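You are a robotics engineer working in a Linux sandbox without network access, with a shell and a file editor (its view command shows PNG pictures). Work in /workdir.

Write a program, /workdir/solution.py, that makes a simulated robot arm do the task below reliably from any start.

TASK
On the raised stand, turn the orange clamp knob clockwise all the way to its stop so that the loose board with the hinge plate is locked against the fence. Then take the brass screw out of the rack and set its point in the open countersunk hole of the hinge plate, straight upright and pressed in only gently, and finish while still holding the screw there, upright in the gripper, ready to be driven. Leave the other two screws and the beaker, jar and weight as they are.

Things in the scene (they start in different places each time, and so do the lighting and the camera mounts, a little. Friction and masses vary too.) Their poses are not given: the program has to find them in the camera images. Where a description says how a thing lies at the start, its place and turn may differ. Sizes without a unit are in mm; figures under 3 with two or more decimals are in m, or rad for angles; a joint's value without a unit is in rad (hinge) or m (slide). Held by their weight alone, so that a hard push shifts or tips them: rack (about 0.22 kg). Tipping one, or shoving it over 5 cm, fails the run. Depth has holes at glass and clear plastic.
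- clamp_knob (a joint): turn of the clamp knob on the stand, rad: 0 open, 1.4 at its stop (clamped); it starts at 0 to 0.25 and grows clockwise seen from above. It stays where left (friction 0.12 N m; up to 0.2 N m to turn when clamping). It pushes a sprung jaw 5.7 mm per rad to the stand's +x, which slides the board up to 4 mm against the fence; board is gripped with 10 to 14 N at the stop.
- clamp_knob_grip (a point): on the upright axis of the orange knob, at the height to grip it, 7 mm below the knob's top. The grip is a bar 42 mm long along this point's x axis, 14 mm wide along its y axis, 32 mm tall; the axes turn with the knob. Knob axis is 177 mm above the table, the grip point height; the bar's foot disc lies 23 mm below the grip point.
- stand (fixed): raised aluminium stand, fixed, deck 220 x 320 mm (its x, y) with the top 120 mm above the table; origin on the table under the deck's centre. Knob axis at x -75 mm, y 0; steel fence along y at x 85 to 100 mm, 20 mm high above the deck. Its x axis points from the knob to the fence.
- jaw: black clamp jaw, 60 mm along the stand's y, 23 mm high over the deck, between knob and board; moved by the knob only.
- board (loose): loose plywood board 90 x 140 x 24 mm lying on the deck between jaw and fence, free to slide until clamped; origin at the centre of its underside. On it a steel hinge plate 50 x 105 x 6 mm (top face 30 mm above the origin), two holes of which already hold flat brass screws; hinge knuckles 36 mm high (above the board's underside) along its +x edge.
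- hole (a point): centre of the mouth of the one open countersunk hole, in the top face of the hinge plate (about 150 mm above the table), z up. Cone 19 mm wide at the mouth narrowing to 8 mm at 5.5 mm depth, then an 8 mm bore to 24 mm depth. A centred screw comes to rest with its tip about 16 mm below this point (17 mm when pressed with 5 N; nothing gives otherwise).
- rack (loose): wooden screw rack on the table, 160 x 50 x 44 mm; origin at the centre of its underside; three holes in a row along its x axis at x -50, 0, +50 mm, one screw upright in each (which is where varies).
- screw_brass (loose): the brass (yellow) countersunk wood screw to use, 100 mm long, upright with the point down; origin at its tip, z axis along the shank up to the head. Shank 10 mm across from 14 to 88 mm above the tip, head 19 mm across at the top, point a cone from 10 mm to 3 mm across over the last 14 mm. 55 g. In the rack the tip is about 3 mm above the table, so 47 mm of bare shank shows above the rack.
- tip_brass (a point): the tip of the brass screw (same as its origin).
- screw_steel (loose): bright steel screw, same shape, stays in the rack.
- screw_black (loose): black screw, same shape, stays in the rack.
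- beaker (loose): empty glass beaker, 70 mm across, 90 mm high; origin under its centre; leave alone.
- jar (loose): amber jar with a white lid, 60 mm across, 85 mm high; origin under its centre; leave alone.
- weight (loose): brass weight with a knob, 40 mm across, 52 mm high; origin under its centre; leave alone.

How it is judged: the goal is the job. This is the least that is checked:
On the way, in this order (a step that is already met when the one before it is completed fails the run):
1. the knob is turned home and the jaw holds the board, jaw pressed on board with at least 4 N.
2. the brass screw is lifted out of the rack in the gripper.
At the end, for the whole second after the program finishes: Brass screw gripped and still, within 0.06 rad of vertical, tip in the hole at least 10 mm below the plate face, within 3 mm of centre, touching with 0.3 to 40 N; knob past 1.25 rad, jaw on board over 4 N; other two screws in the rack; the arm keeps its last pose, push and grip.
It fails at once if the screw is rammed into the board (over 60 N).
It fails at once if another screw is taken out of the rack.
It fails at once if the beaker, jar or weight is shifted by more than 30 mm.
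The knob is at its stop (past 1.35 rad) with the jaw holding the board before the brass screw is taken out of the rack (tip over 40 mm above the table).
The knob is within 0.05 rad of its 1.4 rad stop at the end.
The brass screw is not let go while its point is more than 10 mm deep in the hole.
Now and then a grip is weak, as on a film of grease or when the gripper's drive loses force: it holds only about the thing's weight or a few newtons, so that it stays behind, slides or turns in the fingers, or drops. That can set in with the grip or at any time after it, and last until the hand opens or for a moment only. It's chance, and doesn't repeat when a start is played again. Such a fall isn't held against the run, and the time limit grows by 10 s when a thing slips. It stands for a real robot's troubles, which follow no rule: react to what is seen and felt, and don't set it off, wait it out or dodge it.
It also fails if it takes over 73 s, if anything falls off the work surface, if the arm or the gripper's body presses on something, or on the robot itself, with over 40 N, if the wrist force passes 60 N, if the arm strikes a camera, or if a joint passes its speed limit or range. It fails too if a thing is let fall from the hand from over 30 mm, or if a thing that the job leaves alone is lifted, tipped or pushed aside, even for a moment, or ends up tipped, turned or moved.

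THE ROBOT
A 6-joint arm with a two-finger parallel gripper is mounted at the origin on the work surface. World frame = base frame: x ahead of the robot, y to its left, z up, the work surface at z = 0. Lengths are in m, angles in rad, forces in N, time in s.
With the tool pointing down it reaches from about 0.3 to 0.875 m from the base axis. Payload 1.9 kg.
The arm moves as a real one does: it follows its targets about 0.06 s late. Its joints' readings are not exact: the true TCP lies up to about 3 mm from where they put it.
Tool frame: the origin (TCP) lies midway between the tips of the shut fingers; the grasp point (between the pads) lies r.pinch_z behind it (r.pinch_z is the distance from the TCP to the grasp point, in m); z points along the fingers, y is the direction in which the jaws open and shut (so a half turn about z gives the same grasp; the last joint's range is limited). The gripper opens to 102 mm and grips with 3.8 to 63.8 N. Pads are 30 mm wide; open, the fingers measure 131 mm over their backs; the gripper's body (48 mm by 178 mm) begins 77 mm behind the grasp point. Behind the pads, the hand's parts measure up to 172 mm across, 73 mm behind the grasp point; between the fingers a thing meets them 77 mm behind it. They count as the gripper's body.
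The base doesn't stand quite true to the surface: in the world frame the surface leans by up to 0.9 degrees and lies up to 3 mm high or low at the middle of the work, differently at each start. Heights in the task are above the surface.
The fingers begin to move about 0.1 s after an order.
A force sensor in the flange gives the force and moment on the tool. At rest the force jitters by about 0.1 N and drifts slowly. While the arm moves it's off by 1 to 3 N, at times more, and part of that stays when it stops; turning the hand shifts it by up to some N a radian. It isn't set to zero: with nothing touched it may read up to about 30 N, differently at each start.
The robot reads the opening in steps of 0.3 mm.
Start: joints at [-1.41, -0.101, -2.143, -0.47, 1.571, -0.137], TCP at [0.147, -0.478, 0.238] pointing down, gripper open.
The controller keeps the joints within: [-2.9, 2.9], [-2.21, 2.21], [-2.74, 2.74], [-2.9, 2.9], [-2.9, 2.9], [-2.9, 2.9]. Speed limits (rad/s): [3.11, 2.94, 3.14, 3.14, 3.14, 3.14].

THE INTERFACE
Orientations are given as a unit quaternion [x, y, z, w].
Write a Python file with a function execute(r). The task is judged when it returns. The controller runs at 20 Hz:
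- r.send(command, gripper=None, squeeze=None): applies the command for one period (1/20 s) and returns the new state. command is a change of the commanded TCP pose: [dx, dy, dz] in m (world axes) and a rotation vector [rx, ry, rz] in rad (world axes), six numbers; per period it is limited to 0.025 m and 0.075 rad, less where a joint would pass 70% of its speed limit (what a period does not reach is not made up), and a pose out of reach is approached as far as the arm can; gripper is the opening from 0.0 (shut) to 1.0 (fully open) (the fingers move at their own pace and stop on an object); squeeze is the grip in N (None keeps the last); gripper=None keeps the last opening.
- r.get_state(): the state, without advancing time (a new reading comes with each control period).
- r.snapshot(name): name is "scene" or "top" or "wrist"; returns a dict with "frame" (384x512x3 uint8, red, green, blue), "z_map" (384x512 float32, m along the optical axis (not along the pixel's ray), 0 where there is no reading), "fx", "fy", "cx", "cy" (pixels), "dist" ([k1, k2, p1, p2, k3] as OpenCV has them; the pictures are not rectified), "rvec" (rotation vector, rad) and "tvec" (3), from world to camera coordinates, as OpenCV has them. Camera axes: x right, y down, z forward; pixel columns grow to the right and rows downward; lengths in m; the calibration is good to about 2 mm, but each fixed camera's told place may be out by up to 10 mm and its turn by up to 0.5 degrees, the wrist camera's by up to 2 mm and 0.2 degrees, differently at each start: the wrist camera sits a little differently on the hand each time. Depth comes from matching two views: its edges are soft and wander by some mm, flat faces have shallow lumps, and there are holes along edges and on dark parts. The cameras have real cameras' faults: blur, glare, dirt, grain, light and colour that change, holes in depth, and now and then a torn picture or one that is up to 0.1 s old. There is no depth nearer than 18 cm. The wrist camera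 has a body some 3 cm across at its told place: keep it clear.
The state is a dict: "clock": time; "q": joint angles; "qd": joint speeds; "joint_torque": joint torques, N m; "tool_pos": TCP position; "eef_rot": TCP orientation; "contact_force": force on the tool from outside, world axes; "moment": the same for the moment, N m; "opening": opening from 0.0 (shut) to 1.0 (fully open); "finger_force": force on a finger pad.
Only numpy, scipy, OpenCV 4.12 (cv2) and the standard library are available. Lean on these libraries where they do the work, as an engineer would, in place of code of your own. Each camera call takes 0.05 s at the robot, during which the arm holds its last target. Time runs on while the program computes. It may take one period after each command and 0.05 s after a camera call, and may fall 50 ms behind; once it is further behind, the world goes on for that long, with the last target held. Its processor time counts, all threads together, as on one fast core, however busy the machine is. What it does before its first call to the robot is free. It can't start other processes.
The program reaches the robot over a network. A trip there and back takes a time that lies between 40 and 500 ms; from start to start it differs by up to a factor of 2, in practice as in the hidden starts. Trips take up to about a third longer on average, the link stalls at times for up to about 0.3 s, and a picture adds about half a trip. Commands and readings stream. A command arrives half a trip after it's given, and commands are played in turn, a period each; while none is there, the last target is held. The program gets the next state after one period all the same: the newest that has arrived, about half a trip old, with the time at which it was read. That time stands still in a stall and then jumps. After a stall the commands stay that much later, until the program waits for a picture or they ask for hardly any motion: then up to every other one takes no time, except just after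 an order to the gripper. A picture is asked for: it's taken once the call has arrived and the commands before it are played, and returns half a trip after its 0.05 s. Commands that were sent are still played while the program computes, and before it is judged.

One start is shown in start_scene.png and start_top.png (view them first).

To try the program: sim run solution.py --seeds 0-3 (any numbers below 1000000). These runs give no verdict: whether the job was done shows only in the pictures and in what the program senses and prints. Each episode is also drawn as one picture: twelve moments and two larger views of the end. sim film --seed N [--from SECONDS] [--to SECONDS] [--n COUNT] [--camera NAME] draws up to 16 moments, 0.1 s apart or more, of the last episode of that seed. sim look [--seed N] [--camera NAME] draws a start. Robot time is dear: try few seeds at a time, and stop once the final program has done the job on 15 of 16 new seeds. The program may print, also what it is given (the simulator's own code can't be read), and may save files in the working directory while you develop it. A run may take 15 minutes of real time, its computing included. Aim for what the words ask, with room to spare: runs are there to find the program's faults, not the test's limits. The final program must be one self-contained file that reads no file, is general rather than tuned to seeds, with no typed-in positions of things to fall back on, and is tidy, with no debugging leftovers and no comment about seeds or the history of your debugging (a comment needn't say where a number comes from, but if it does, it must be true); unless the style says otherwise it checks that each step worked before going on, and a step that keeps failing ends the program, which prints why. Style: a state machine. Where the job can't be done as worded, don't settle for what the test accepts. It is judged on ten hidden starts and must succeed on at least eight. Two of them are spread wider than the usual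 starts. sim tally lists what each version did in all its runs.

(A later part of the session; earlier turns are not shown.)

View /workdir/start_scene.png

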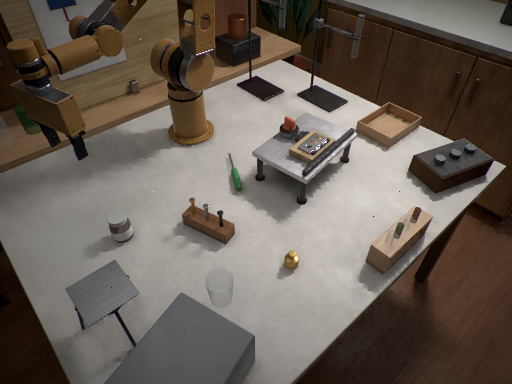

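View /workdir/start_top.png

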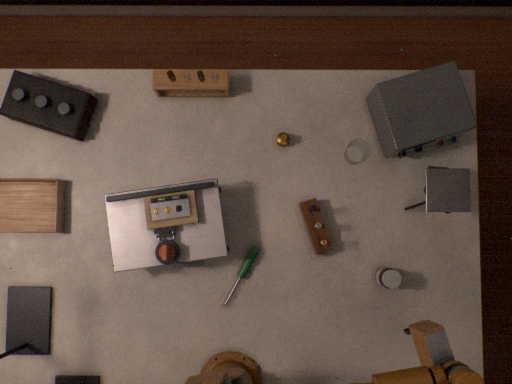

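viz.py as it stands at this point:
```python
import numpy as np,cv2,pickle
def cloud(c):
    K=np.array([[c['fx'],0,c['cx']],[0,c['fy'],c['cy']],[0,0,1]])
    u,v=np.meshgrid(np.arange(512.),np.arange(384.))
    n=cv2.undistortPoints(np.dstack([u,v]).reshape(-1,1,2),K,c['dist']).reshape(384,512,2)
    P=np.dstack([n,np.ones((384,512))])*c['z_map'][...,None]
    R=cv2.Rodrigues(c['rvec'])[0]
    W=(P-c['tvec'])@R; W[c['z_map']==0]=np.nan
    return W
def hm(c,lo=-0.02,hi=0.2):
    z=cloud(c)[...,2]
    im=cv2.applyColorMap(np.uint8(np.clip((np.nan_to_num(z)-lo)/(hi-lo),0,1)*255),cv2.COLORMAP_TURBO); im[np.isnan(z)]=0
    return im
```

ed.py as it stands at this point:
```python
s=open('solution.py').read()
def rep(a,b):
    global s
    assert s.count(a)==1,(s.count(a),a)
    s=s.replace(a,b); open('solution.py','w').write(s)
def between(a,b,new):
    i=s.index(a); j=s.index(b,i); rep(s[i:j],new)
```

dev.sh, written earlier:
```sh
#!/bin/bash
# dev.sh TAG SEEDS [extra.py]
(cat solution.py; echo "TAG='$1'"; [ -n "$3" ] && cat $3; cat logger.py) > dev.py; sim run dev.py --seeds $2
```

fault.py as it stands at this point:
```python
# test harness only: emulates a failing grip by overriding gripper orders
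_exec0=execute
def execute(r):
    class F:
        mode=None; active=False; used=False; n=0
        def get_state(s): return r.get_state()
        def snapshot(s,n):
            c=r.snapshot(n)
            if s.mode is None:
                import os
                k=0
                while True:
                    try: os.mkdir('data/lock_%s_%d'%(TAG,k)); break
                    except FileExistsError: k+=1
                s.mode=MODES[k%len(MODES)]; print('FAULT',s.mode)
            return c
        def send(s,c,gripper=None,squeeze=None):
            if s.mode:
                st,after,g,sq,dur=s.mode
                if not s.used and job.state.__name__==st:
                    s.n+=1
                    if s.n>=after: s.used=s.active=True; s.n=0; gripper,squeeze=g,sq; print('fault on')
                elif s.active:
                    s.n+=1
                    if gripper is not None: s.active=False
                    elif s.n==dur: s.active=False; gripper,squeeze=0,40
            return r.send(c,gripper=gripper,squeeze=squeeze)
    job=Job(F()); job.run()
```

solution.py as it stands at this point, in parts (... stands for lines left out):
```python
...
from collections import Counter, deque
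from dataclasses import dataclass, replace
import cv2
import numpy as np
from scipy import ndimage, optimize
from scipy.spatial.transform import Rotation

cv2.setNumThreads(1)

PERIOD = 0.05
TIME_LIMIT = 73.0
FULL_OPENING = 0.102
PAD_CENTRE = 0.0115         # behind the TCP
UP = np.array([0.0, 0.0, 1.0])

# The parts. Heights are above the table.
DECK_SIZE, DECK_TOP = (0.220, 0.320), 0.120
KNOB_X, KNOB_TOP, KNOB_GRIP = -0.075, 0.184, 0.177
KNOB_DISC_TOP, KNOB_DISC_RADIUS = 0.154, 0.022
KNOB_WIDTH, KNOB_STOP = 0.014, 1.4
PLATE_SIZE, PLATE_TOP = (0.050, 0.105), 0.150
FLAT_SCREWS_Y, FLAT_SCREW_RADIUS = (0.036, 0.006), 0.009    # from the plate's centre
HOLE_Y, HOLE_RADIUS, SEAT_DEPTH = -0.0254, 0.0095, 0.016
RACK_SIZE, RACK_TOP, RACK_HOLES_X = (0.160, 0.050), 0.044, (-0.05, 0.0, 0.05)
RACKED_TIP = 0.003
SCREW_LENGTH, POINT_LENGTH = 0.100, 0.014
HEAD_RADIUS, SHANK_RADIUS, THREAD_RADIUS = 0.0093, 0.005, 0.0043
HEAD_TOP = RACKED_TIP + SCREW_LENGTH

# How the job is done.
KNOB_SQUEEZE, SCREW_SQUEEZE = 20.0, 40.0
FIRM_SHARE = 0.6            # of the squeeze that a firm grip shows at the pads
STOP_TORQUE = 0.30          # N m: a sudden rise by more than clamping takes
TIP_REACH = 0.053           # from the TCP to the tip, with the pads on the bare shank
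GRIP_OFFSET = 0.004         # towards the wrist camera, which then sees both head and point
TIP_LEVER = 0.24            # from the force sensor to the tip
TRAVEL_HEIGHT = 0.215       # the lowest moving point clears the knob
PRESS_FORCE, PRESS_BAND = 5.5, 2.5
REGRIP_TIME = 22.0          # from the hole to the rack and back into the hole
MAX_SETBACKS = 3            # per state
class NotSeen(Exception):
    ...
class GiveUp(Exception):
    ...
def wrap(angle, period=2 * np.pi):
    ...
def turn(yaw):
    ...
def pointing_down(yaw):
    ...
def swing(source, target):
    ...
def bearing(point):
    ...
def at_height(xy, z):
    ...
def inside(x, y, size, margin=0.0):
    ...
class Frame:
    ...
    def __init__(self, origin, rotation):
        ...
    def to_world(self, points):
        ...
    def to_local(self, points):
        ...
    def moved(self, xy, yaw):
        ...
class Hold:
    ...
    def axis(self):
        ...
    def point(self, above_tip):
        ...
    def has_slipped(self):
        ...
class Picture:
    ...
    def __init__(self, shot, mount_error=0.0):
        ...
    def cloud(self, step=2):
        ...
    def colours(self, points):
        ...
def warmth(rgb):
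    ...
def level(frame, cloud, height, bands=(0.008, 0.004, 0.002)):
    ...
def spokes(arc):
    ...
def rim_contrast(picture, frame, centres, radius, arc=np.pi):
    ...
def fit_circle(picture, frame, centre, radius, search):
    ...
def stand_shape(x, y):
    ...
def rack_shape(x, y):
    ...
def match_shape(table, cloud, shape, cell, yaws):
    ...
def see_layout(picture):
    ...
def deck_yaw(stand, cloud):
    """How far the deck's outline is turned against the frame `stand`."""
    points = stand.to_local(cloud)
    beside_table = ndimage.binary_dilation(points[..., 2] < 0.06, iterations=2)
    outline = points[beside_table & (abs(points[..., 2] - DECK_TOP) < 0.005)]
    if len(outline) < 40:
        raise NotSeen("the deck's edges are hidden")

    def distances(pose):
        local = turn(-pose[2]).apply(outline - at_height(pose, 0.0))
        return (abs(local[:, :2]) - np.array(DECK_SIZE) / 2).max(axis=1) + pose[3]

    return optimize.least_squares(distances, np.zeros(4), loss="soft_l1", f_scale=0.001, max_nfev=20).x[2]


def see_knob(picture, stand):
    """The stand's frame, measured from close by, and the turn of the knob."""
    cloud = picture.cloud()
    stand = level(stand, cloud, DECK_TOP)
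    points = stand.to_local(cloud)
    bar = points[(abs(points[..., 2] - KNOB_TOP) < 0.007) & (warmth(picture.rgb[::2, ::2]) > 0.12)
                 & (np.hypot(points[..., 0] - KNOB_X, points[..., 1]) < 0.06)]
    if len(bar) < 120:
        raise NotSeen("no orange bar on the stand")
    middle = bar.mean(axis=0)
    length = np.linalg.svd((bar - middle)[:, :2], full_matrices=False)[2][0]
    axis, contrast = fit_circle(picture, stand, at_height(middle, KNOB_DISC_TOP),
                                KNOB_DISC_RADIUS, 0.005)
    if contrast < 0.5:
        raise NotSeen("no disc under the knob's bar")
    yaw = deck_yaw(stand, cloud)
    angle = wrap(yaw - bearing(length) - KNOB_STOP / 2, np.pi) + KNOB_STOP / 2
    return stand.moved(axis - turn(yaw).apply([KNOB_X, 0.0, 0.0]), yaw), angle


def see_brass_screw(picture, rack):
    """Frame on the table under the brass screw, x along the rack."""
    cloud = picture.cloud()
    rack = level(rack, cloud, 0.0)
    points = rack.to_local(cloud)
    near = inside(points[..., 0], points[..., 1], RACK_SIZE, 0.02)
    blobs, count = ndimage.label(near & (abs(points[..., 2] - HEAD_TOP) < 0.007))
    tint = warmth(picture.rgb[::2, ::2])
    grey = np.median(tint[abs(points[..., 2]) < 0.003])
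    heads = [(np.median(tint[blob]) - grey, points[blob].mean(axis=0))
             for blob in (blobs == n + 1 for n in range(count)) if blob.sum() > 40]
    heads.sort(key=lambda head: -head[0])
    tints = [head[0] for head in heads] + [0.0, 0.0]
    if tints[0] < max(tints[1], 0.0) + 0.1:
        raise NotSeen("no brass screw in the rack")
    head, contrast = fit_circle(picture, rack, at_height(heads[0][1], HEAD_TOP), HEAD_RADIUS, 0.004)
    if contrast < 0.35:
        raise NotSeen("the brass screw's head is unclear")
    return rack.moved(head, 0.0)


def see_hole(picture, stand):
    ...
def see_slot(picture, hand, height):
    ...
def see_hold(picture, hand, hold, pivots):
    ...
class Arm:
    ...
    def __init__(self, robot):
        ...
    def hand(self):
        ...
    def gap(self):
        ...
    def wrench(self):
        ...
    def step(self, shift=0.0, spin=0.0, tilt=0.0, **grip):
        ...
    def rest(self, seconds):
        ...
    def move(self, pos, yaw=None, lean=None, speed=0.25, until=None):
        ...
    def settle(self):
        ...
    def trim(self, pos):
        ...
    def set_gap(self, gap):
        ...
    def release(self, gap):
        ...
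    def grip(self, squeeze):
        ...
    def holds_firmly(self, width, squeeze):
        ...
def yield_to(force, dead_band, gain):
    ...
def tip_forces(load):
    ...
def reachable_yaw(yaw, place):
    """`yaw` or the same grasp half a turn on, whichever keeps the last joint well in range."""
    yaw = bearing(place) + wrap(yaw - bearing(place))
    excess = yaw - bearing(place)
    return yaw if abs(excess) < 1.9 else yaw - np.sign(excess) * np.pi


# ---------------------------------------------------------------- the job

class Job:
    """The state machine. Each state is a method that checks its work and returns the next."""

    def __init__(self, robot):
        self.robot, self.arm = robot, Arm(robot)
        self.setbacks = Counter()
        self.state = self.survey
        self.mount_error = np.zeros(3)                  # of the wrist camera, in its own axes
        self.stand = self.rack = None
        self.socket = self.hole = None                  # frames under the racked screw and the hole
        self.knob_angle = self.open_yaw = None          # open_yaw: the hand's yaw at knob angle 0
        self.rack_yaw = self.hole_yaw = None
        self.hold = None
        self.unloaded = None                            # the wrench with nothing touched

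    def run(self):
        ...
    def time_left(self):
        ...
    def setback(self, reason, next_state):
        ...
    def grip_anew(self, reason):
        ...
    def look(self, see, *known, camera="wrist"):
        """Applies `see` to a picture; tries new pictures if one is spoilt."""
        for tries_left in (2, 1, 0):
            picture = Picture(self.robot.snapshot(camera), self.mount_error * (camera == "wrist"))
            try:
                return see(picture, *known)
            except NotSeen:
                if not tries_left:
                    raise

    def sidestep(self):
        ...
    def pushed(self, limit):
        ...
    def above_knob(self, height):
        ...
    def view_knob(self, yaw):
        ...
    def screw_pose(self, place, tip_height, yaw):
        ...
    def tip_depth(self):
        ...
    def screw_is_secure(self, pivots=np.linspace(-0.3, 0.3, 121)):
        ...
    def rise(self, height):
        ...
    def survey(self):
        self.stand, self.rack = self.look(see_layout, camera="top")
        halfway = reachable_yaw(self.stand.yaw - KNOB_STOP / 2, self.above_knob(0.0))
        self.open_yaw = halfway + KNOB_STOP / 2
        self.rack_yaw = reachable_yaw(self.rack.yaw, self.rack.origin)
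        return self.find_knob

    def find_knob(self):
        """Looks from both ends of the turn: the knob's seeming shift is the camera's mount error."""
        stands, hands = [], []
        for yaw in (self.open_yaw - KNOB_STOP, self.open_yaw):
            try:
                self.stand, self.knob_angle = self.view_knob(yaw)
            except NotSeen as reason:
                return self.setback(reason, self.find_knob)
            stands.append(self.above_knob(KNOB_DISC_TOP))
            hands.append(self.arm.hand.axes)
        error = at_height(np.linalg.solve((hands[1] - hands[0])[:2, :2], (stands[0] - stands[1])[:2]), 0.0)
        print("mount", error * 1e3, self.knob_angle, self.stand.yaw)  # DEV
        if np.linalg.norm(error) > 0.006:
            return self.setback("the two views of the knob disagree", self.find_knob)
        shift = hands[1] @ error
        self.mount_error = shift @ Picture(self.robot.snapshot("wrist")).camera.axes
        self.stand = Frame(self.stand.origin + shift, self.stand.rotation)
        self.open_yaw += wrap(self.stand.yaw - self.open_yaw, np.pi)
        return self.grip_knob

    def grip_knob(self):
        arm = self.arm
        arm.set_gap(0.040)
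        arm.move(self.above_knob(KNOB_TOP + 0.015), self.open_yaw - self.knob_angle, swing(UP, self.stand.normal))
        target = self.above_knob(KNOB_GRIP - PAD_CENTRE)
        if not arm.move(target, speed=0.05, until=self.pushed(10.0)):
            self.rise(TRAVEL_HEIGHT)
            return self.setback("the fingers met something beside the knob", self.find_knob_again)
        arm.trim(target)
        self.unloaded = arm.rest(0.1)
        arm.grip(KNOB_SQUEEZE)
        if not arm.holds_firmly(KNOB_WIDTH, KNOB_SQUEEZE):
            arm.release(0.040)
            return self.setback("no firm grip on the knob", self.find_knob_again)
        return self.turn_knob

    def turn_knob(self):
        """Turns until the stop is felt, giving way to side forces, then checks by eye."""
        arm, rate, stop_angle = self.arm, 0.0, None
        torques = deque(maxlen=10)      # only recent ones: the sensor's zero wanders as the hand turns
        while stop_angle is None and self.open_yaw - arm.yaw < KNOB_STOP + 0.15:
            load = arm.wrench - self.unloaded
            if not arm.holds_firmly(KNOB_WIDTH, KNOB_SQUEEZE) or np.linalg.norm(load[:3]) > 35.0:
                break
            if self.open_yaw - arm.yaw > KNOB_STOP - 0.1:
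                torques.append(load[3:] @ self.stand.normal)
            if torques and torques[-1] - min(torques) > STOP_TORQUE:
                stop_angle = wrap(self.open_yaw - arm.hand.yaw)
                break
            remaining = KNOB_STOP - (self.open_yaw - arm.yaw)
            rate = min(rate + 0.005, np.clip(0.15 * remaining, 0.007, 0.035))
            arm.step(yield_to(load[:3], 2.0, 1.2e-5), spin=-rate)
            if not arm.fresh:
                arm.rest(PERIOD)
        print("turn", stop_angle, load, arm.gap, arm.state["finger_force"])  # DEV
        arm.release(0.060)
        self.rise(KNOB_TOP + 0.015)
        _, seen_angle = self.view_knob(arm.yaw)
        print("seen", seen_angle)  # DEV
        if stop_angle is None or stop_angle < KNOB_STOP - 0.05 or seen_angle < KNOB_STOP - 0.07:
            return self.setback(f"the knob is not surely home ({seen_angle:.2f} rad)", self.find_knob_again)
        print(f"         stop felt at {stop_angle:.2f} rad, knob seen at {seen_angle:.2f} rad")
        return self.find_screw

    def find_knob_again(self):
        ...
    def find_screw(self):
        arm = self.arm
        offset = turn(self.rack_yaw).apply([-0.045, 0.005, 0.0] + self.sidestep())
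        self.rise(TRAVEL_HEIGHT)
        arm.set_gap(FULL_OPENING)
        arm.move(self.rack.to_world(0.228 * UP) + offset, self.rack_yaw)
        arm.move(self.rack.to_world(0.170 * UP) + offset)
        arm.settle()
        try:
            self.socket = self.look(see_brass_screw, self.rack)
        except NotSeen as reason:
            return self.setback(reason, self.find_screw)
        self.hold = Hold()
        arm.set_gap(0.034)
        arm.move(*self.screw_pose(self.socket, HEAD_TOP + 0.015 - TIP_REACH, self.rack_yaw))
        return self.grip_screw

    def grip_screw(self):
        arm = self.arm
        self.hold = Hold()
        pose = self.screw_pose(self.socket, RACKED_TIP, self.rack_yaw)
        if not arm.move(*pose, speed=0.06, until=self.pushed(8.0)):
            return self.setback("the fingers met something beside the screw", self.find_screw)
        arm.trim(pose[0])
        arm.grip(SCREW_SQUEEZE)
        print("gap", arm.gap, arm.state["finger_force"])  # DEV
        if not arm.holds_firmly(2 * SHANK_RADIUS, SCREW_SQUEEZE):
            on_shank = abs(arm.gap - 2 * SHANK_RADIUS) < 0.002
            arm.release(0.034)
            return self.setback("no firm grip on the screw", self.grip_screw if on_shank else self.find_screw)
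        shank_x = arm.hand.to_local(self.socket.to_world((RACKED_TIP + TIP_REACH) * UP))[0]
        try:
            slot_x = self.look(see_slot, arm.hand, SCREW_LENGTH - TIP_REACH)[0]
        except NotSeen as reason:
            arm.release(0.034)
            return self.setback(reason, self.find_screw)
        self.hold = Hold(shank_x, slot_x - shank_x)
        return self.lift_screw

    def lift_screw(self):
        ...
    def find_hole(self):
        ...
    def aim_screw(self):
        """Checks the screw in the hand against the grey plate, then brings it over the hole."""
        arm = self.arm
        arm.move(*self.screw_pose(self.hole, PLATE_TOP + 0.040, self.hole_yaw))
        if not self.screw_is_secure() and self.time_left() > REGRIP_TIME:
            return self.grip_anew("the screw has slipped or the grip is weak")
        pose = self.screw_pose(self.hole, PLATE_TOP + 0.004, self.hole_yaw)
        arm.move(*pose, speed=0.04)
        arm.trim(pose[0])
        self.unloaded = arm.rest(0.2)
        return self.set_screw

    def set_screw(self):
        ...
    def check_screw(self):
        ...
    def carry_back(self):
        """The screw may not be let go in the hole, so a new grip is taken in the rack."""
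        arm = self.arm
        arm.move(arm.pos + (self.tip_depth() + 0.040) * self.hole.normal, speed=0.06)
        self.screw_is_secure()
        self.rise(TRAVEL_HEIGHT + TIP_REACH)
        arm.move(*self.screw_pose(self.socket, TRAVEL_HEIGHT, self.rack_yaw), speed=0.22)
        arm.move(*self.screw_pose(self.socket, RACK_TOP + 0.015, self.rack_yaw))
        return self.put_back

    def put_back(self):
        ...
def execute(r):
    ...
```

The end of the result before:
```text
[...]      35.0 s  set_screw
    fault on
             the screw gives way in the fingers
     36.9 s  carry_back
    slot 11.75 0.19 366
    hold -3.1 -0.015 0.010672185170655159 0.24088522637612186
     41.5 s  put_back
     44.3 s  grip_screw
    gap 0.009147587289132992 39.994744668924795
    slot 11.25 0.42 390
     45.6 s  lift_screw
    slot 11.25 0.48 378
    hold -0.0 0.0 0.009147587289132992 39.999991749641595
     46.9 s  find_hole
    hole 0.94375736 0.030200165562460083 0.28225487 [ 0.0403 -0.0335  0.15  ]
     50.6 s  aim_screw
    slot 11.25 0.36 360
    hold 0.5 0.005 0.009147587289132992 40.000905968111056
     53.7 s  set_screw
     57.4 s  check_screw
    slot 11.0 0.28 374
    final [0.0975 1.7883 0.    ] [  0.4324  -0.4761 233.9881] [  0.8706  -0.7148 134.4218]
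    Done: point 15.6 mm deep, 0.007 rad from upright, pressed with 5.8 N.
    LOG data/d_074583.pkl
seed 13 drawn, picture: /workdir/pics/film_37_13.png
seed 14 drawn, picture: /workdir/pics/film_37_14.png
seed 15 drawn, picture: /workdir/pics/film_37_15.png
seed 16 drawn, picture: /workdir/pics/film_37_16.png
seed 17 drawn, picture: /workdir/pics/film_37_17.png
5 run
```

```bash
cd /workdir; sim film --seed 14 --from 22 --to 32 --n 16 --camera wrist; python3 -c "
from viz import *
np.set_printoptions(precision=2,suppress=True,linewidth=200)
log,p=pickle.load(open('data/d_074583.pkl','rb'))
cv2.imwrite('m.png',np.vstack([np.hstack([p[i]['frame'][...,::-1] for i in (3,4,5)]),np.hstack([hm(p[i],.1,.2) for i in (3,4,5)])]))
import glob
for f in glob.glob('data/[cd]_*'):
  log,p=pickle.load(open(f,'rb'));F=np.array([s['contact_force'] for s in log]);d=np.linalg.norm(F[6:]-F[:-6],axis=1);i=d.argmax()+6;print(f,log[i]['clock'],d.max().round(1),F[i]-F[i-6])
"; ls -t pics | head -1
```

View /workdir/m.png

```text
picture: /workdir/pics/part_0_14.png
data/c_123276.pkl 12.5667 25.7 [ 17.54   4.81 -18.2 ]
data/c_112979.pkl 9.875 9.8 [ 6.74  1.91 -6.85]
data/c_087529.pkl 10.15 12.9 [ 9.15  2.57 -8.72]
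data/d_074583.pkl 17.5 37.8 [ 26.66   3.06 -26.57]
data/c_094553.pkl 9.8917 7.9 [-5.45 -4.34  3.81]
data/c_092589.pkl 9.4 15.1 [-11.74  -5.53   7.81]
data/c_074482.pkl 10.125 28.7 [ 20.23   6.08 -19.4 ]
data/c_075197.pkl 11.25 8.1 [ 3.97  3.15 -6.29]
data/d_072879.pkl 10.1917 23.5 [ 15.68   5.57 -16.6 ]
data/c_113229.pkl 9.3667 21.6 [-15.58 -11.19  10.03]
data/d_106343.pkl 10.6417 7.8 [ 5.2   2.54 -5.28]
data/d_076841.pkl 15.9083 23.0 [ 15.48   4.12 -16.45]
data/d_080346.pkl 9.9 44.3 [ 29.21   9.75 -31.87]
part_0_14.png
```

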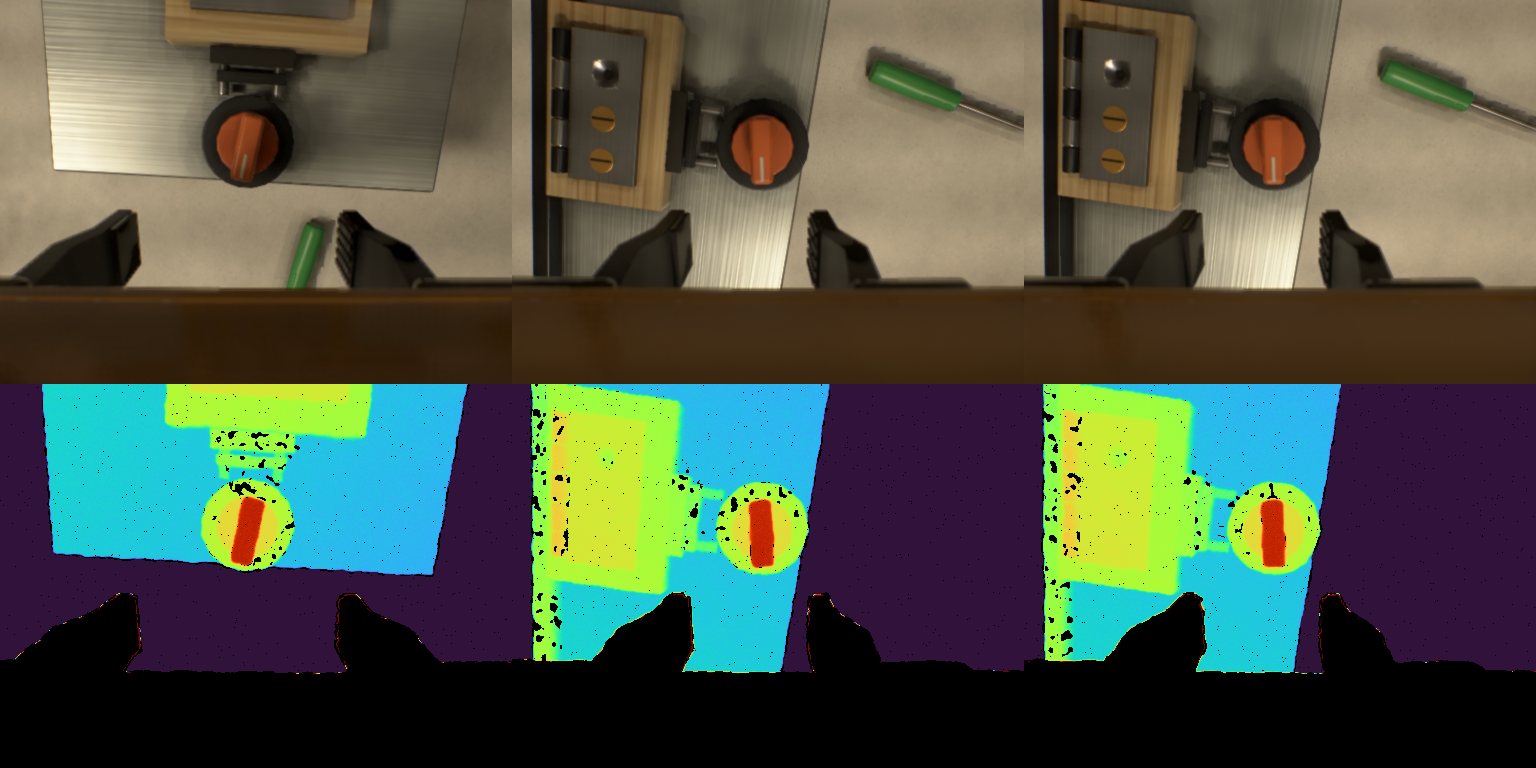

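View /workdir/pics/part_0_14.png

```bash
cd /workdir; python3 -c "
from viz import *
np.set_printoptions(precision=2,suppress=True,linewidth=200)
for f,a,b in(('d_080346',8.6,11.5),('c_123276',11.8,12.9)):
  log,p=pickle.load(open('data/'+f+'.pkl','rb'))
  L=[s for s in log if a<s['clock']<b]
  for s in L: print(s['clock'],s['cmd'][[0,1,2,5]]*1e3,s['tool_pos']*1e3,s['contact_force']-L[0]['contact_force'],round(s['opening']*102,1),s['joint_torque'])
"
```

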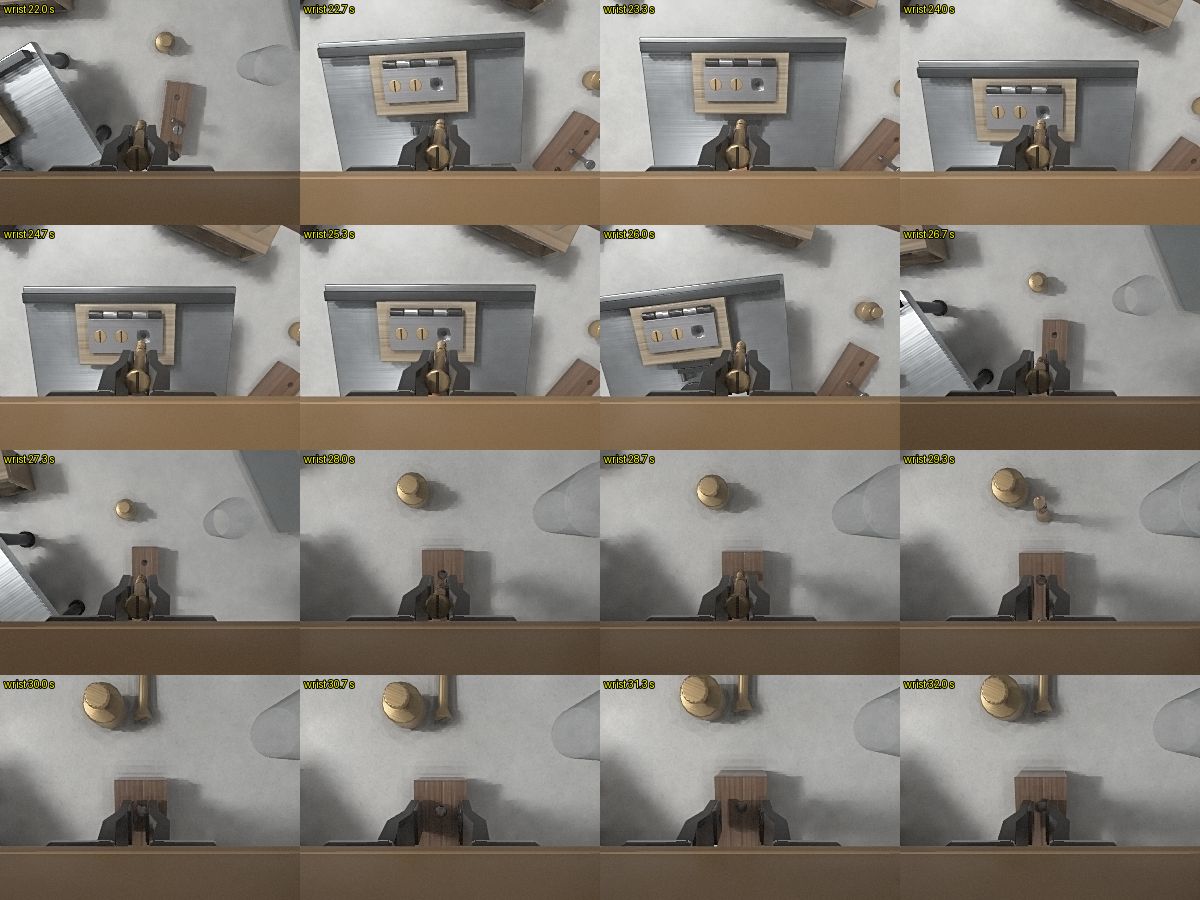

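```text
8.65 [-0.    0.01 -0.04  0.  ] [414.97 199.28 169.31] [0. 0. 0.] 39.9 [  3.04 -10.24  15.97  -5.23   0.11   0.15]
8.6917 [0. 0. 0. 0.] [415.11 199.34 169.42] [ 0.02 -0.08  0.12] 39.9 [  2.61 -10.    15.67  -5.08   0.09   0.17]
8.7417 [0. 0. 0. 0.] [415.14 199.4  169.37] [ 0.07 -0.22  0.02] 39.9 [  2.38 -10.92  15.52  -5.11   0.08   0.18]
8.8 [0. 0. 0. 0.] [415.09 199.42 169.21] [ 0.26 -0.35 -0.08] 39.9 [  2.33 -11.4   15.37  -5.17   0.13   0.17]
8.85 [0. 0. 0. 0.] [415.06 199.42 169.11] [ 0.1  -0.18 -0.13] 39.9 [  2.41 -11.39  15.2   -5.14   0.03   0.19]
8.9 [0. 0. 0. 0.] [415.04 199.42 169.03] [-0.02 -0.04  0.03] 39.9 [  2.45 -11.31  15.04  -5.16   0.12   0.16]
8.9417 [0. 0. 0. 0.] [415.03 199.42 168.99] [-0.1  -0.09 -0.24] 39.9 [  2.45 -11.23  14.91  -5.18   0.06   0.15]
9.0 [0. 0. 0. 0.] [415.01 199.41 168.93] [ 0.17 -0.13  0.15] 39.9 [  2.44 -11.17  14.89  -5.21   0.12   0.19]
9.0417 [0. 0. 0. 0.] [414.96 199.4  168.86] [ 0.12 -0.05 -0.03] 39.9 [  2.48 -11.12  15.07  -5.13   0.06   0.21]
9.1 [0. 0. 0. 0.] [414.89 199.37 168.76] [0.14 0.02 0.17] 39.9 [  2.45 -11.15  15.16  -5.18   0.01   0.18]
9.1417 [0. 0. 0. 0.] [414.86 199.37 168.72] [ 0.13 -0.11 -0.05] 36.6 [  2.44 -11.15  15.15  -5.2    0.07   0.18]
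9.2 [0. 0. 0. 0.] [414.84 199.35 168.67] [ 0.19 -0.11  0.05] 23.6 [  2.45 -11.17  15.12  -5.17   0.03   0.15]
9.2417 [0. 0. 0. 0.] [414.85 198.74 168.54] [-19.19 -19.33  17.87] 14.0 [  2.6  -10.97  15.82  -5.66   1.83   0.18]
9.2917 [0. 0. 0. 0.] [414.85 198.63 168.53] [-16.56 -10.61  19.95] 14.0 [  2.32 -10.44  15.71  -5.29   1.05   0.18]
9.3417 [0. 0. 0. 0.] [414.84 198.64 168.55] [-16.28 -10.29  18.25] 14.0 [  2.35 -10.51  15.71  -5.31   1.08   0.13]
9.4 [0. 0. 0. 0.] [414.84 198.64 168.54] [-16.21 -10.27  18.26] 14.0 [  2.35 -10.55  15.7   -5.3    1.04   0.2 ]
9.4417 [0. 0. 0. 0.] [414.84 198.64 168.55] [-16.06 -10.34  18.14] 14.0 [  2.3  -10.62  15.72  -5.27   1.03   0.2 ]
9.5 [0. 0. 0. 0.] [414.84 198.64 168.55] [-16.14 -10.06  18.32] 14.0 [  2.35 -10.6   15.73  -5.31   1.05   0.14]
9.55 [0. 0. 0. 0.] [414.84 198.64 168.54] [-16.19 -10.39  18.11] 14.0 [  2.31 -10.61  15.7   -5.28   1.07   0.16]
9.5917 [-0.18 -0.11  0.2  -5.  ] [414.84 198.64 168.54] [-16.   -10.17  18.2 ] 14.0 [  2.32 -10.61  15.72  -5.3    1.05   0.16]
9.65 [ -0.18  -0.11   0.2  -10.  ] [414.83 198.64 168.55] [-16.   -10.1   17.94] 14.0 [  2.05 -13.14  15.45  -5.08   1.09   0.3 ]
9.7 [ -0.18  -0.11   0.2  -15.  ] [414.78 198.62 168.59] [-11.64  -8.73  10.69] 14.0 [  1.63 -15.22  15.78  -4.6    1.07   0.38]
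9.75 [ -0.12  -0.09   0.12 -20.  ] [414.66 198.58 168.66] [-2.27 -6.1   0.85] 14.0 [  1.31 -16.67  16.2   -4.03   1.07   0.45]
9.8 [ -0.02  -0.05   0.01 -24.99] [414.53 198.53 168.72] [ 8.02 -2.74 -9.03] 14.0 [  1.   -18.64  16.16  -3.7    1.07   0.44]
9.85 [  0.08  -0.03  -0.09 -29.99] [414.45 198.52 168.75] [ 12.5   -0.37 -12.92] 14.0 [  0.75 -19.7   16.01  -3.55   1.03   0.46]
9.9 [  0.13  -0.    -0.14 -34.99] [414.44 198.51 168.76] [ 13.21  -0.43 -13.67] 14.0 [  0.59 -18.74  15.9   -3.52   1.04   0.49]
9.9417 [  0.14  -0.    -0.15 -34.99] [414.43 198.51 168.74] [ 13.14  -0.09 -13.29] 14.0 [  0.45 -15.93  16.09  -3.69   1.05   0.49]
10.0 [  0.14  -0.    -0.14 -34.99] [414.44 198.52 168.74] [ 13.04   0.21 -11.35] 14.0 [  0.17 -13.2   16.52  -4.06   0.98   0.34]
10.0417 [  0.14   0.    -0.12 -34.99] [414.48 198.53 168.71] [10.54 -0.85 -5.51] 14.0 [  0.02 -12.14  16.85  -4.2    0.99   0.36]
10.1 [  0.11  -0.01  -0.05 -34.99] [414.55 198.56 168.65] [ 3.36 -3.46  2.25] 14.0 [ -0.24 -10.2   17.2   -4.23   1.01   0.33]
10.15 [  0.03  -0.03   0.02 -34.99] [414.61 198.59 168.63] [-1.69 -5.23  6.31] 14.0 [-0.34 -9.1  17.12 -4.5   1.    0.33]
10.1917 [ -0.01  -0.05   0.06 -34.99] [414.65 198.59 168.62] [-3.46 -5.6   7.93] 14.0 [-0.51 -8.83 17.23 -4.57  1.01  0.4 ]
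10.2417 [ -0.03  -0.05   0.08 -34.99] [414.66 198.6  168.62] [-4.59 -5.72  9.19] 14.0 [-0.69 -9.37 17.43 -4.45  0.98  0.3 ]
10.3 [ -0.05  -0.06   0.09 -34.99] [414.66 198.6  168.61] [-4.9  -5.37  8.39] 14.0 [ -0.94 -11.41  17.47  -4.23   0.98   0.35]
10.35 [ -0.05  -0.05   0.08 -34.99] [414.67 198.6  168.62] [-4.07 -5.01  7.61] 14.0 [ -1.13 -13.37  17.43  -4.02   0.95   0.36]
10.4 [ -0.04  -0.05   0.07 -34.99] [414.66 198.61 168.62] [-4.24 -4.63  7.23] 14.0 [ -1.36 -14.77  17.34  -3.71   0.95   0.33]
10.4417 [ -0.04  -0.04   0.07 -34.99] [414.65 198.6  168.64] [-2.43 -4.62  5.26] 14.0 [ -1.47 -15.11  17.28  -3.52   0.95   0.36]
10.5 [ -0.02  -0.04   0.05 -34.99] [414.62 198.59 168.66] [ 0.64 -3.55  2.22] 14.0 [ -1.64 -16.07  17.28  -3.46   0.96   0.4 ]
10.55 [  0.    -0.02   0.01 -34.99] [414.6  198.58 168.67] [ 2.69 -2.04 -0.26] 14.0 [ -1.61 -16.72  17.25  -3.31   0.94   0.39]
10.5917 [  0.01  -0.01  -0.   -34.99] [414.59 198.57 168.68] [ 4.59 -1.32 -1.26] 14.0 [ -1.38 -16.96  17.28  -3.27   0.93   0.36]
10.65 [  0.03  -0.01  -0.01 -34.99] [414.59 198.56 168.68] [ 4.27 -1.06 -2.69] 14.0 [ -1.24 -16.9   17.42  -3.21   0.84   0.38]
10.6917 [  0.03  -0.01  -0.02 -34.99] [414.59 198.57 168.68] [ 5.3  -1.66 -2.55] 14.0 [ -1.35 -16.47  17.5   -3.16   0.84   0.39]
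10.7417 [  0.04  -0.01  -0.02 -34.99] [414.59 198.57 168.68] [ 5.15 -1.49 -2.45] 14.0 [ -1.39 -15.8   17.74  -3.13   0.78   0.34]
10.8 [  0.04  -0.01  -0.02 -34.99] [414.59 198.57 168.68] [ 5.19 -0.88 -2.43] 14.0 [ -1.5  -15.08  17.87  -3.15   0.75   0.34]
10.85 [  0.04  -0.01  -0.02 -34.99] [414.59 198.57 168.68] [ 5.71 -0.77 -2.3 ] 14.0 [ -1.54 -14.41  18.08  -3.13   0.75   0.34]
10.9 [  0.05  -0.01  -0.02 -34.99] [414.6  198.57 168.68] [ 5.64 -0.82 -2.79] 14.0 [ -1.51 -13.82  18.21  -3.19   0.75   0.38]
10.9417 [  0.05  -0.01  -0.02 -34.99] [414.61 198.58 168.7 ] [ 5.26 -0.97 -3.27] 14.0 [ -1.57 -13.22  18.33  -3.23   0.76   0.36]
10.9417 [  0.04  -0.01  -0.03 -34.99] [414.61 198.58 168.7 ] [ 5.26 -0.97 -3.27] 14.0 [ -1.57 -13.22  18.33  -3.23   0.76   0.36]
10.9417 [0. 0. 0. 0.] [414.61 198.58 168.7 ] [ 5.26 -0.97 -3.27] 14.0 [ -1.57 -13.22  18.33  -3.23   0.76   0.36]
11.0917 [0. 0. 0. 0.] [414.61 198.57 168.69] [ 5.85 -0.79 -4.17] 14.0 [ -1.89 -12.5   18.66  -3.24   0.76   0.22]
11.1417 [  0.05  -0.01  -0.04 -34.99] [414.62 198.57 168.7 ] [ 6.44 -0.78 -4.31] 14.0 [ -1.82 -12.65  18.6   -3.32   0.75   0.72]
11.2 [  0.06  -0.01  -0.04 -34.99] [414.63 198.56 168.71] [ 6.69  0.17 -4.5 ] 14.0 [ -1.49 -11.95  18.67  -3.51   0.63  -0.27]
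11.25 [  0.06   0.    -0.04 -34.99] [414.63 198.55 168.7 ] [ 6.41  0.03 -4.71] 14.0 [ -1.82 -11.87  18.99  -3.42   0.6    1.02]
11.2917 [  0.06   0.    -0.04 -34.99] [414.64 198.55 168.69] [ 5.46 -0.44 -4.1 ] 14.0 [ -1.86 -11.74  18.98  -3.52   0.58   0.43]
11.3417 [  0.05  -0.    -0.03 -34.99] [414.68 198.56 168.68] [ 3.41 -1.29 -1.51] 14.0 [ -2.05 -11.57  18.95  -3.61   0.48   0.43]
11.3917 [  0.02  -0.01  -0.01 -34.22] [414.72 198.57 168.67] [ 1.51 -2.24  0.04] 14.0 [ -2.28 -10.94  18.96  -3.62   0.54   0.39]
11.4417 [  0.    -0.01   0.   -29.09] [414.74 198.59 168.65] [-0.36 -2.8   2.13] 14.0 [ -2.39 -10.31  18.94  -3.75   0.53   0.39]
11.8083 [  0.    -0.    -0.02 -11.97] [403.59 128.69 168.95] [0. 0. 0.] 14.0 [-2.1  -6.84 15.53 -4.15  0.36  0.24]
11.8667 [ -0.    -0.     0.   -10.17] [403.61 128.7  168.94] [-2.93  0.02  1.96] 14.0 [-2.18 -5.83 15.51 -4.3   0.34  0.32]
11.9083 [-0.03 -0.01  0.02 -8.65] [403.63 128.7  168.92] [-4.42 -0.71  3.53] 14.0 [-2.19 -5.4  15.5  -4.36  0.36  0.31]
11.9583 [-0.05 -0.02  0.03 -7.35] [403.64 128.7  168.9 ] [-5.92 -0.3   5.37] 14.0 [-2.35 -4.91 15.36 -4.43  0.35  0.33]
12.0083 [-0.07 -0.02  0.05 -7.  ] [403.66 128.71 168.91] [-7.78 -0.73  6.7 ] 14.0 [-2.4  -4.9  15.35 -4.47  0.36  0.3 ]
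12.0667 [-0.09 -0.02  0.07 -7.  ] [403.66 128.71 168.9 ] [-7.98 -1.05  6.78] 14.0 [-2.41 -5.29 15.3  -4.43  0.35  0.36]
12.1083 [-0.09 -0.03  0.07 -7.  ] [403.66 128.71 168.9 ] [-8.44 -0.52  7.24] 14.0 [-2.47 -6.29 15.23 -4.36  0.4   0.31]
12.1667 [-0.1  -0.02  0.08 -7.  ] [403.65 128.7  168.9 ] [-9.03 -0.76  7.57] 14.0 [-2.56 -8.16 15.07 -4.21  0.37  0.35]
12.2083 [-0.11 -0.02  0.08 -7.  ] [403.65 128.71 168.9 ] [-8.71 -0.64  7.44] 14.0 [-2.56 -9.8  14.84 -4.03  0.4   0.33]
12.2667 [-0.1  -0.02  0.08 -7.  ] [403.64 128.7  168.9 ] [-8.23 -0.77  6.43] 14.0 [ -2.69 -11.41  14.56  -3.72   0.38   0.35]
12.3 [-0.1  -0.02  0.07 -7.  ] [403.63 128.7  168.92] [-7.55 -0.34  3.69] 14.0 [ -2.75 -11.9   14.61  -3.57   0.39   0.39]
12.3583 [-0.08 -0.02  0.04 -7.  ] [403.57 128.68 168.95] [-2.96  0.35  0.23] 14.0 [ -2.72 -12.97  14.84  -3.1    0.36   0.35]
12.4167 [-0.03 -0.01  0.   -7.  ] [403.49 128.65 168.98] [ 2.39  1.4  -5.02] 14.0 [ -2.42 -14.03  14.51  -2.86   0.23   0.34]
12.4583 [ 0.01 -0.   -0.03 -7.  ] [403.44 128.62 169.02] [ 6.16  2.91 -8.48] 14.0 [ -2.05 -14.66  14.45  -2.68   0.18   0.39]
12.5083 [ 0.05  0.01 -0.08 -7.  ] [403.37 128.59 169.04] [  8.41   3.62 -11.23] 14.0 [ -2.   -15.37  14.5   -2.61   0.08   0.5 ]
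12.5667 [ 0.07  0.02 -0.11 -7.  ] [403.29 128.61 169.07] [  9.31   4.04 -11.78] 14.0 [ -2.4  -15.23  14.39  -2.57   0.02   0.7 ]
12.6083 [0. 0. 0. 0.] [403.25 128.64 169.09] [  9.13   4.18 -11.76] 14.2 [ -2.38 -14.9   14.41  -2.6   -0.03   0.76]
12.6583 [0. 0. 0. 0.] [403.25 128.68 169.1 ] [  8.09   4.44 -10.28] 14.2 [ -2.41 -14.06  14.36  -2.66  -0.1    0.8 ]
12.7167 [0. 0. 0. 0.] [403.23 128.73 169.1 ] [ 7.54  4.55 -9.45] 14.5 [ -2.27 -11.23  14.43  -3.    -0.17   0.87]
12.7583 [0. 0. 0. 0.] [403.23 128.76 169.1 ] [ 7.12  4.62 -8.84] 14.7 [ -2.25 -10.1   14.52  -3.14  -0.23   0.72]
12.8083 [0. 0. 0. 0.] [403.23 128.76 169.1 ] [ 6.81  4.51 -8.88] 14.7 [ -2.27 -10.71  14.47  -3.18  -0.2    0.86]
12.8583 [0. 0. 0. 0.] [403.11 128.74 169.01] [-4.08  0.92 -0.53] 18.0 [ -2.26 -10.91  15.19  -3.59  -0.19  -0.1 ]
```

```bash
cd /workdir; python3 - <<'E'
from ed import *
rep("KNOB_SQUEEZE, SCREW_SQUEEZE = 20.0, 40.0","SOFT_SQUEEZE, KNOB_SQUEEZE, SCREW_SQUEEZE = 5.0, 17.0, 40.0\nKNOB_GAP, SCREW_GAP = 0.040, 0.031      # between the open fingers")
rep("STOP_TORQUE = 0.30 ","STOP_TORQUE = 0.24 ")
rep("PAD_CENTRE = ","BODY_SIZE = (0.048, 0.178)  # of the gripper\nPAD_CENTRE = ")
rep('''        arm.grip(KNOB_SQUEEZE)
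''','''        arm.grip(SOFT_SQUEEZE)      # lets the pads slide into place on the rigid knob
        arm.step(squeeze=KNOB_SQUEEZE)
        arm.rest(0.35)
''')
rep("yield_to(load[:3], 2.0, 1.2e-5)","yield_to(load[:3], 2.0, 5e-6)")
import ed
ed.s=ed.s.replace("set_gap(0.040)","set_gap(KNOB_GAP)").replace("release(0.040)","release(KNOB_GAP)").replace("release(0.060)","release(1.5 * KNOB_GAP)").replace("(0.034)","(SCREW_GAP)")
between("    def distances(pose)","def see_knob",'''    def residuals(pose):
        local = turn(-pose[2]).apply(outline - at_height(pose, 0.0))
        distances = (abs(local[:, :2]) - np.array(DECK_SIZE) / 2).max(axis=1)
        return np.r_[distances, pose[:2]]       # the last two keep it from sliding along a lone edge

    return optimize.least_squares(residuals, np.zeros(3), loss="soft_l1", f_scale=0.001, max_nfev=30).x[2]


''')
between("    yaw = deck_yaw","def see_brass",'''    yaw = deck_yaw(stand.moved(axis - [KNOB_X, 0.0, 0.0], 0.0), cloud)
    angle = wrap(yaw - bearing(length) - KNOB_STOP / 2, np.pi) + KNOB_STOP / 2
    return stand.moved(axis - turn(yaw).apply([KNOB_X, 0.0, 0.0]), yaw), angle


''')
rep("seen_angle < KNOB_STOP - 0.07","seen_angle < KNOB_STOP - 0.08")
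rep('''        self.screw_is_secure()
        self.rise''','''        pivots = []
        for _ in range(3):
            self.screw_is_secure()
            pivots.append(self.hold.pivot)
        if np.ptp(pivots) > 0.04:       # it swings by its head, so it hangs plumb however the hand leans
            self.hold = replace(self.hold, slide=-0.004, pivot=0.0)
        self.rise''')
rep("# ---------------------------------------------------------------- the job",'''def clear_yaw(yaw, place, stand):
    """The yaw nearest to `yaw` at which the gripper's body over `place` keeps off the stand."""
    x, y = np.mgrid[-0.1:0.101:0.005, -0.1:0.101:0.005]
    body = at_height(np.dstack([x, y])[inside(x, y, BODY_SIZE, 0.01)], 0.0)

    def overlap(offset):
        local = stand.to_local(place + turn(yaw + offset).apply(body))
        return inside(local[:, 0], local[:, 1], DECK_SIZE).sum()

    return yaw + min((0.0, 0.25, -0.25, 0.5, -0.5, 0.75, -0.75), key=overlap)


# ---------------------------------------------------------------- the job''')
rep("        self.rack_yaw = reachable_yaw(self.rack.yaw, self.rack.origin)\n","")
rep('''        offset = turn(self.rack_yaw)''','''        self.rack_yaw = reachable_yaw(self.rack.yaw, self.rack.origin)
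        offset = turn(self.rack_yaw)''')
rep('''        self.hold = Hold()
        arm.set_gap(SCREW_GAP)
''','''        self.hold = Hold()
        arm.set_gap(SCREW_GAP)
        self.rack_yaw = clear_yaw(self.rack_yaw, self.socket.origin, self.stand)
''')
rep("self.mount_error = shift @ Picture(self.robot.snapshot(\"wrist\")).camera.axes","self.mount_error = shift @ self.picture.camera.axes")
rep('''            picture = Picture(self.robot.snapshot(camera), self.mount_error * (camera == "wrist"))''','''            self.picture = Picture(self.robot.snapshot(camera), self.mount_error if camera == "wrist" else 0.0)''')
rep("return see(picture, *known)","return see(self.picture, *known)")
rep("        self.stand = self.rack = None\n","        self.picture = None                             # the latest one\n        self.stand = self.rack = None\n")
E
(echo "MODES=[('find_hole',40,.11,None,-1),('find_hole',30,.101,None,-1),('set_screw',25,None,3.8,-1),None]
_cy=clear_yaw
def clear_yaw(y,p,s):
    print('clear',_cy(y,p,s)-y); return _cy(y,p,s)+(0.7 if np.linalg.norm(s.to_local(p)[:2])>0.4 else 0)"; sed 's/if s.mode is None/if n=="top"/' fault.py) > f1.py; ./dev.sh e 18-21 f1.py | grep -v -e trim -e '  ->' -e mount -e ^gap -e ^hole
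```

```text
seed 18: ran (62.8 s, 0.15 s of it while the program computed)
  peaks (forces smoothed over 0.04 s; joint_speed as a share of its limit): {'wrist_N': 13.39, 'joint_speed': 0.56}
  printed:
      0.0 s  survey
    FAULT ('find_hole', 40, 0.11, None, -1)
      0.0 s  find_knob
      6.5 s  grip_knob
      9.5 s  turn_knob
    turn 1.4160737371745267 [-0.6082 -2.8526 -1.7353 -1.1517  0.0294 -0.0195] 0.014229580227540213 17.08558738231659
    seen 1.383368175332478
             stop felt at 1.42 rad, knob seen at 1.38 rad
     14.1 s  find_screw
    clear 0.0
     18.9 s  grip_screw
    gap 0.009147587289132992 39.23666150922145
    slot 8.75 -0.28 269
     20.7 s  lift_screw
    slot 9.0 -0.3 269
    hold -0.5 0.0 0.009147587289132992 39.25711711084659
     22.0 s  find_hole
    fault on
    hole 0.9332284 0.02970067339303942 0.33657077 [ 0.04   -0.0199  0.15  ]
     26.1 s  aim_screw
    slot 9.0 0.01 271
    hold -9.3 -0.145 0.01118038446449588 0.4211982522974722
             the screw has slipped or the grip is weak
     27.2 s  carry_back
    slot 6.25 -0.22 278
    hold 9.3 0.125 0.01118038446449588 0.4407231090590358
    slot 13.0 -0.12 245
    hold -7.1 -0.105 0.01118038446449588 0.431908153987024
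    slot 6.75 -0.15 270
    hold -4.7 -0.025 0.01118038446449588 0.44215164380148053
     32.8 s  put_back
     35.6 s  grip_screw
    gap 0.009147587289132992 39.99341051243391
    slot 28.0 1.41 284
     36.9 s  lift_screw
    slot 26.0 2.4 160
    hold 6.2 0.0 0.009147587289132992 39.99421460313897
             the grip gave way
     38.2 s  put_back
     40.8 s  grip_screw
    gap 0.009147587289132992 39.98570875477351
    slot 28.0 1.29 276
     42.4 s  lift_screw
    slot 25.75 2.41 162
    hold 6.9 0.0 0.009147587289132992 39.98691026052256
             the grip gave way
     43.7 s  put_back
     46.3 s  grip_screw
    gap 0.009909886229894076 2.247478802455589
             no firm grip on the screw
     48.2 s  grip_screw
    gap 0.009147587289132992 38.81372086815311
    slot 5.25 -0.36 199
     49.1 s  lift_screw
    slot 5.25 -0.33 197
    hold 0.0 0.0 0.009147587289132992 38.81551399942964
     50.6 s  find_hole
    hole 0.9330689 0.029800167784762556 0.33197764 [ 0.0401 -0.0199  0.15  ]
     54.8 s  aim_screw
    slot 4.5 0.04 192
    hold 1.5 0.0 0.009147587289132992 38.81541708746681
     57.4 s  set_screw
     61.0 s  check_screw
    slot 4.25 0.04 198
    final [0.1421 0.336  0.    ] [ -0.1565  -0.8323 233.9602] [  0.9891  -0.85   134.4757]
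    Done: point 15.5 mm deep, 0.010 rad from upright, pressed with 5.7 N.
    LOG data/e_084317.pkl
seed 19: ran (35.05 s, 0.22 s of it while the program computed)
  peaks (forces smoothed over 0.04 s; joint_speed as a share of its limit): {'wrist_N': 14.93, 'joint_speed': 0.56}
  printed:
      0.0 s  survey
    FAULT None
      0.0 s  find_knob
      6.7 s  grip_knob
     10.0 s  turn_knob
    turn 1.405468894502338 [ 5.5232 -2.1536 -3.7091 -0.4369 -1.15    0.2464] 0.013975480580619851 17.0592699944973
    seen 1.4008127196250844
             stop felt at 1.41 rad, knob seen at 1.40 rad
     14.8 s  find_screw
    clear 0.0
     20.0 s  grip_screw
    gap 0.009147587289132992 39.946470976974524
    slot 9.0 -0.06 282
     22.0 s  lift_screw
    slot 9.0 0.03 281
    hold 0.0 0.0 0.009147587289132992 39.96268964202784
     23.3 s  find_hole
    hole 0.9404156 0.030100166112498446 0.25830412 [ 0.0407 -0.0073  0.15  ]
     26.9 s  aim_screw
    slot 8.75 -0.01 294
    hold 0.5 0.0 0.009147587289132992 39.962383842997156
     29.4 s  set_screw
     33.2 s  check_screw
    slot 9.0 -0.05 290
    final [0.0239 0.6186 0.    ] [  0.7873  -0.6095 233.9745] [  0.9248  -0.5164 133.8652]
    Done: point 16.1 mm deep, 0.011 rad from upright, pressed with 5.5 N.
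    LOG data/e_096574.pkl
seed 20: ran (47.14 s, 0.22 s of it while the program computed)
  peaks (forces smoothed over 0.04 s; joint_speed as a share of its limit): {'wrist_N': 13.07, 'joint_speed': 0.56}
  printed:
      0.0 s  survey
    FAULT ('find_hole', 30, 0.101, None, -1)
      0.0 s  find_knob
      5.7 s  grip_knob
      8.9 s  turn_knob
    turn 1.4065106718291949 [ 0.8931 -1.6714  3.4015 -1.0433  0.5594  0.3504] 0.013975480580619851 17.074309587478638
    seen 1.3831483619896037
             stop felt at 1.41 rad, knob seen at 1.38 rad
     13.3 s  find_screw
    clear 0.0
     16.9 s  grip_screw
    gap 0.008893487642212632 39.97606363373052
    slot 11.25 0.32 386
     19.3 s  lift_screw
    slot 11.25 0.32 382
    hold 0.0 0.0 0.008893487642212632 39.97898005953175
     20.7 s  find_hole
    fault on
    hole 0.9389438 0.03040016447323928 0.19136335 [ 0.0395 -0.0591  0.15  ]
     23.9 s  aim_screw
    slot 12.0 0.06 379
    hold -4.9 -0.04 0.010418085523734797 0.3361095910076983
             the screw has slipped or the grip is weak
     25.2 s  carry_back
    slot 10.0 0.38 395
    hold -1.6 0.005 0.010418085523734797 0.3363802653620951
    slot 12.0 -0.02 380
    hold -3.4 -0.02 0.010418085523734797 0.3364728967426345
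    slot 11.0 0.28 403
    hold 0.9 0.04 0.010418085523734797 0.33633882558206096
     29.6 s  put_back
     32.4 s  grip_screw
    gap 0.008893487642212632 39.71919011611902
    slot 11.75 0.09 373
     34.1 s  lift_screw
    slot 11.5 0.02 389
    hold 0.6 0.0 0.008893487642212632 39.73281212607617
     35.7 s  find_hole
    hole 0.9423544 0.030300165016052306 0.1843923 [ 0.0397 -0.059   0.15  ]
     38.8 s  aim_screw
    slot 11.75 0.13 368
    hold 0.5 0.005 0.008893487642212632 39.7328092630778
     41.9 s  set_screw
     45.3 s  check_screw
    slot 11.5 0.1 382
    final [-0.0909  0.1059  0.    ] [  0.6048  -0.0439 233.9678] [  1.0237  -0.1695 134.5919]
    Done: point 15.4 mm deep, 0.007 rad from upright, pressed with 5.5 N.
    LOG data/e_117703.pkl
seed 21: ran (53.5 s, 0.22 s of it while the program computed)
  peaks (forces smoothed over 0.04 s; joint_speed as a share of its limit): {'wrist_N': 12.9, 'joint_speed': 0.57}
  printed:
      0.0 s  survey
    FAULT ('set_screw', 25, None, 3.8, -1)
      0.0 s  find_knob
      6.8 s  grip_knob
     10.0 s  turn_knob
    turn 1.4104538012889645 [ 5.0459 -3.9936 -5.9592 -0.6897 -0.7818  0.7118] 0.013975480580619851 17.02764630317688
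    seen 1.3826243906499405
             stop felt at 1.41 rad, knob seen at 1.38 rad
     14.6 s  find_screw
    clear 0.0
     20.2 s  grip_screw
    gap 0.008893487642212632 39.98867016195334
    slot 11.75 0.4 350
     22.6 s  lift_screw
    slot 11.75 0.36 338
    hold 0.0 0.0 0.008893487642212632 39.99295484893082
     23.9 s  find_hole
    hole 0.9472177 0.03000016666620369 0.18328227 [0.0403 0.0134 0.15  ]
     27.3 s  aim_screw
    slot 11.75 0.29 377
    hold 0.5 0.005 0.008893487642212632 39.99264537667841
     30.2 s  set_screw
    fault on
             the screw gives way in the fingers
     31.4 s  carry_back
    slot 11.5 0.36 374
    hold 0.6 0.0 0.009655786582973714 3.7977887503802776
    slot 11.5 0.37 373
    hold 0.6 0.0 0.009655786582973714 3.7977736070752144
    slot 11.5 0.36 371
    hold 0.6 0.0 0.009655786582973714 3.7978196516633034
     36.7 s  put_back
     39.4 s  grip_screw
    gap 0.009147587289132992 39.291947954252464
    slot 11.75 0.4 351
     40.8 s  lift_screw
    slot 11.75 0.4 344
    hold 0.0 0.0 0.009147587289132992 39.31231311694319
     42.1 s  find_hole
    hole 0.94875073 0.029900167223612637 0.19238406 [0.0402 0.0135 0.15  ]
     45.5 s  aim_screw
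    slot 12.0 0.31 380
    hold -0.6 0.0 0.009147587289132992 39.31246046987326
     48.4 s  set_screw
     51.7 s  check_screw
    slot 11.25 0.45 389
    final [0.1721 0.6301 0.    ] [ -0.1569   0.0094 233.9579] [  0.5777  -0.4094 135.2938]
    Done: point 14.7 mm deep, 0.002 rad from upright, pressed with 5.6 N.
    LOG data/e_089326.pkl
seed 18 drawn, picture: /workdir/pics/film_41_18.png
seed 19 drawn, picture: /workdir/pics/film_41_19.png
seed 20 drawn, picture: /workdir/pics/film_41_20.png
seed 21 drawn, picture: /workdir/pics/film_41_21.png
4 run
```

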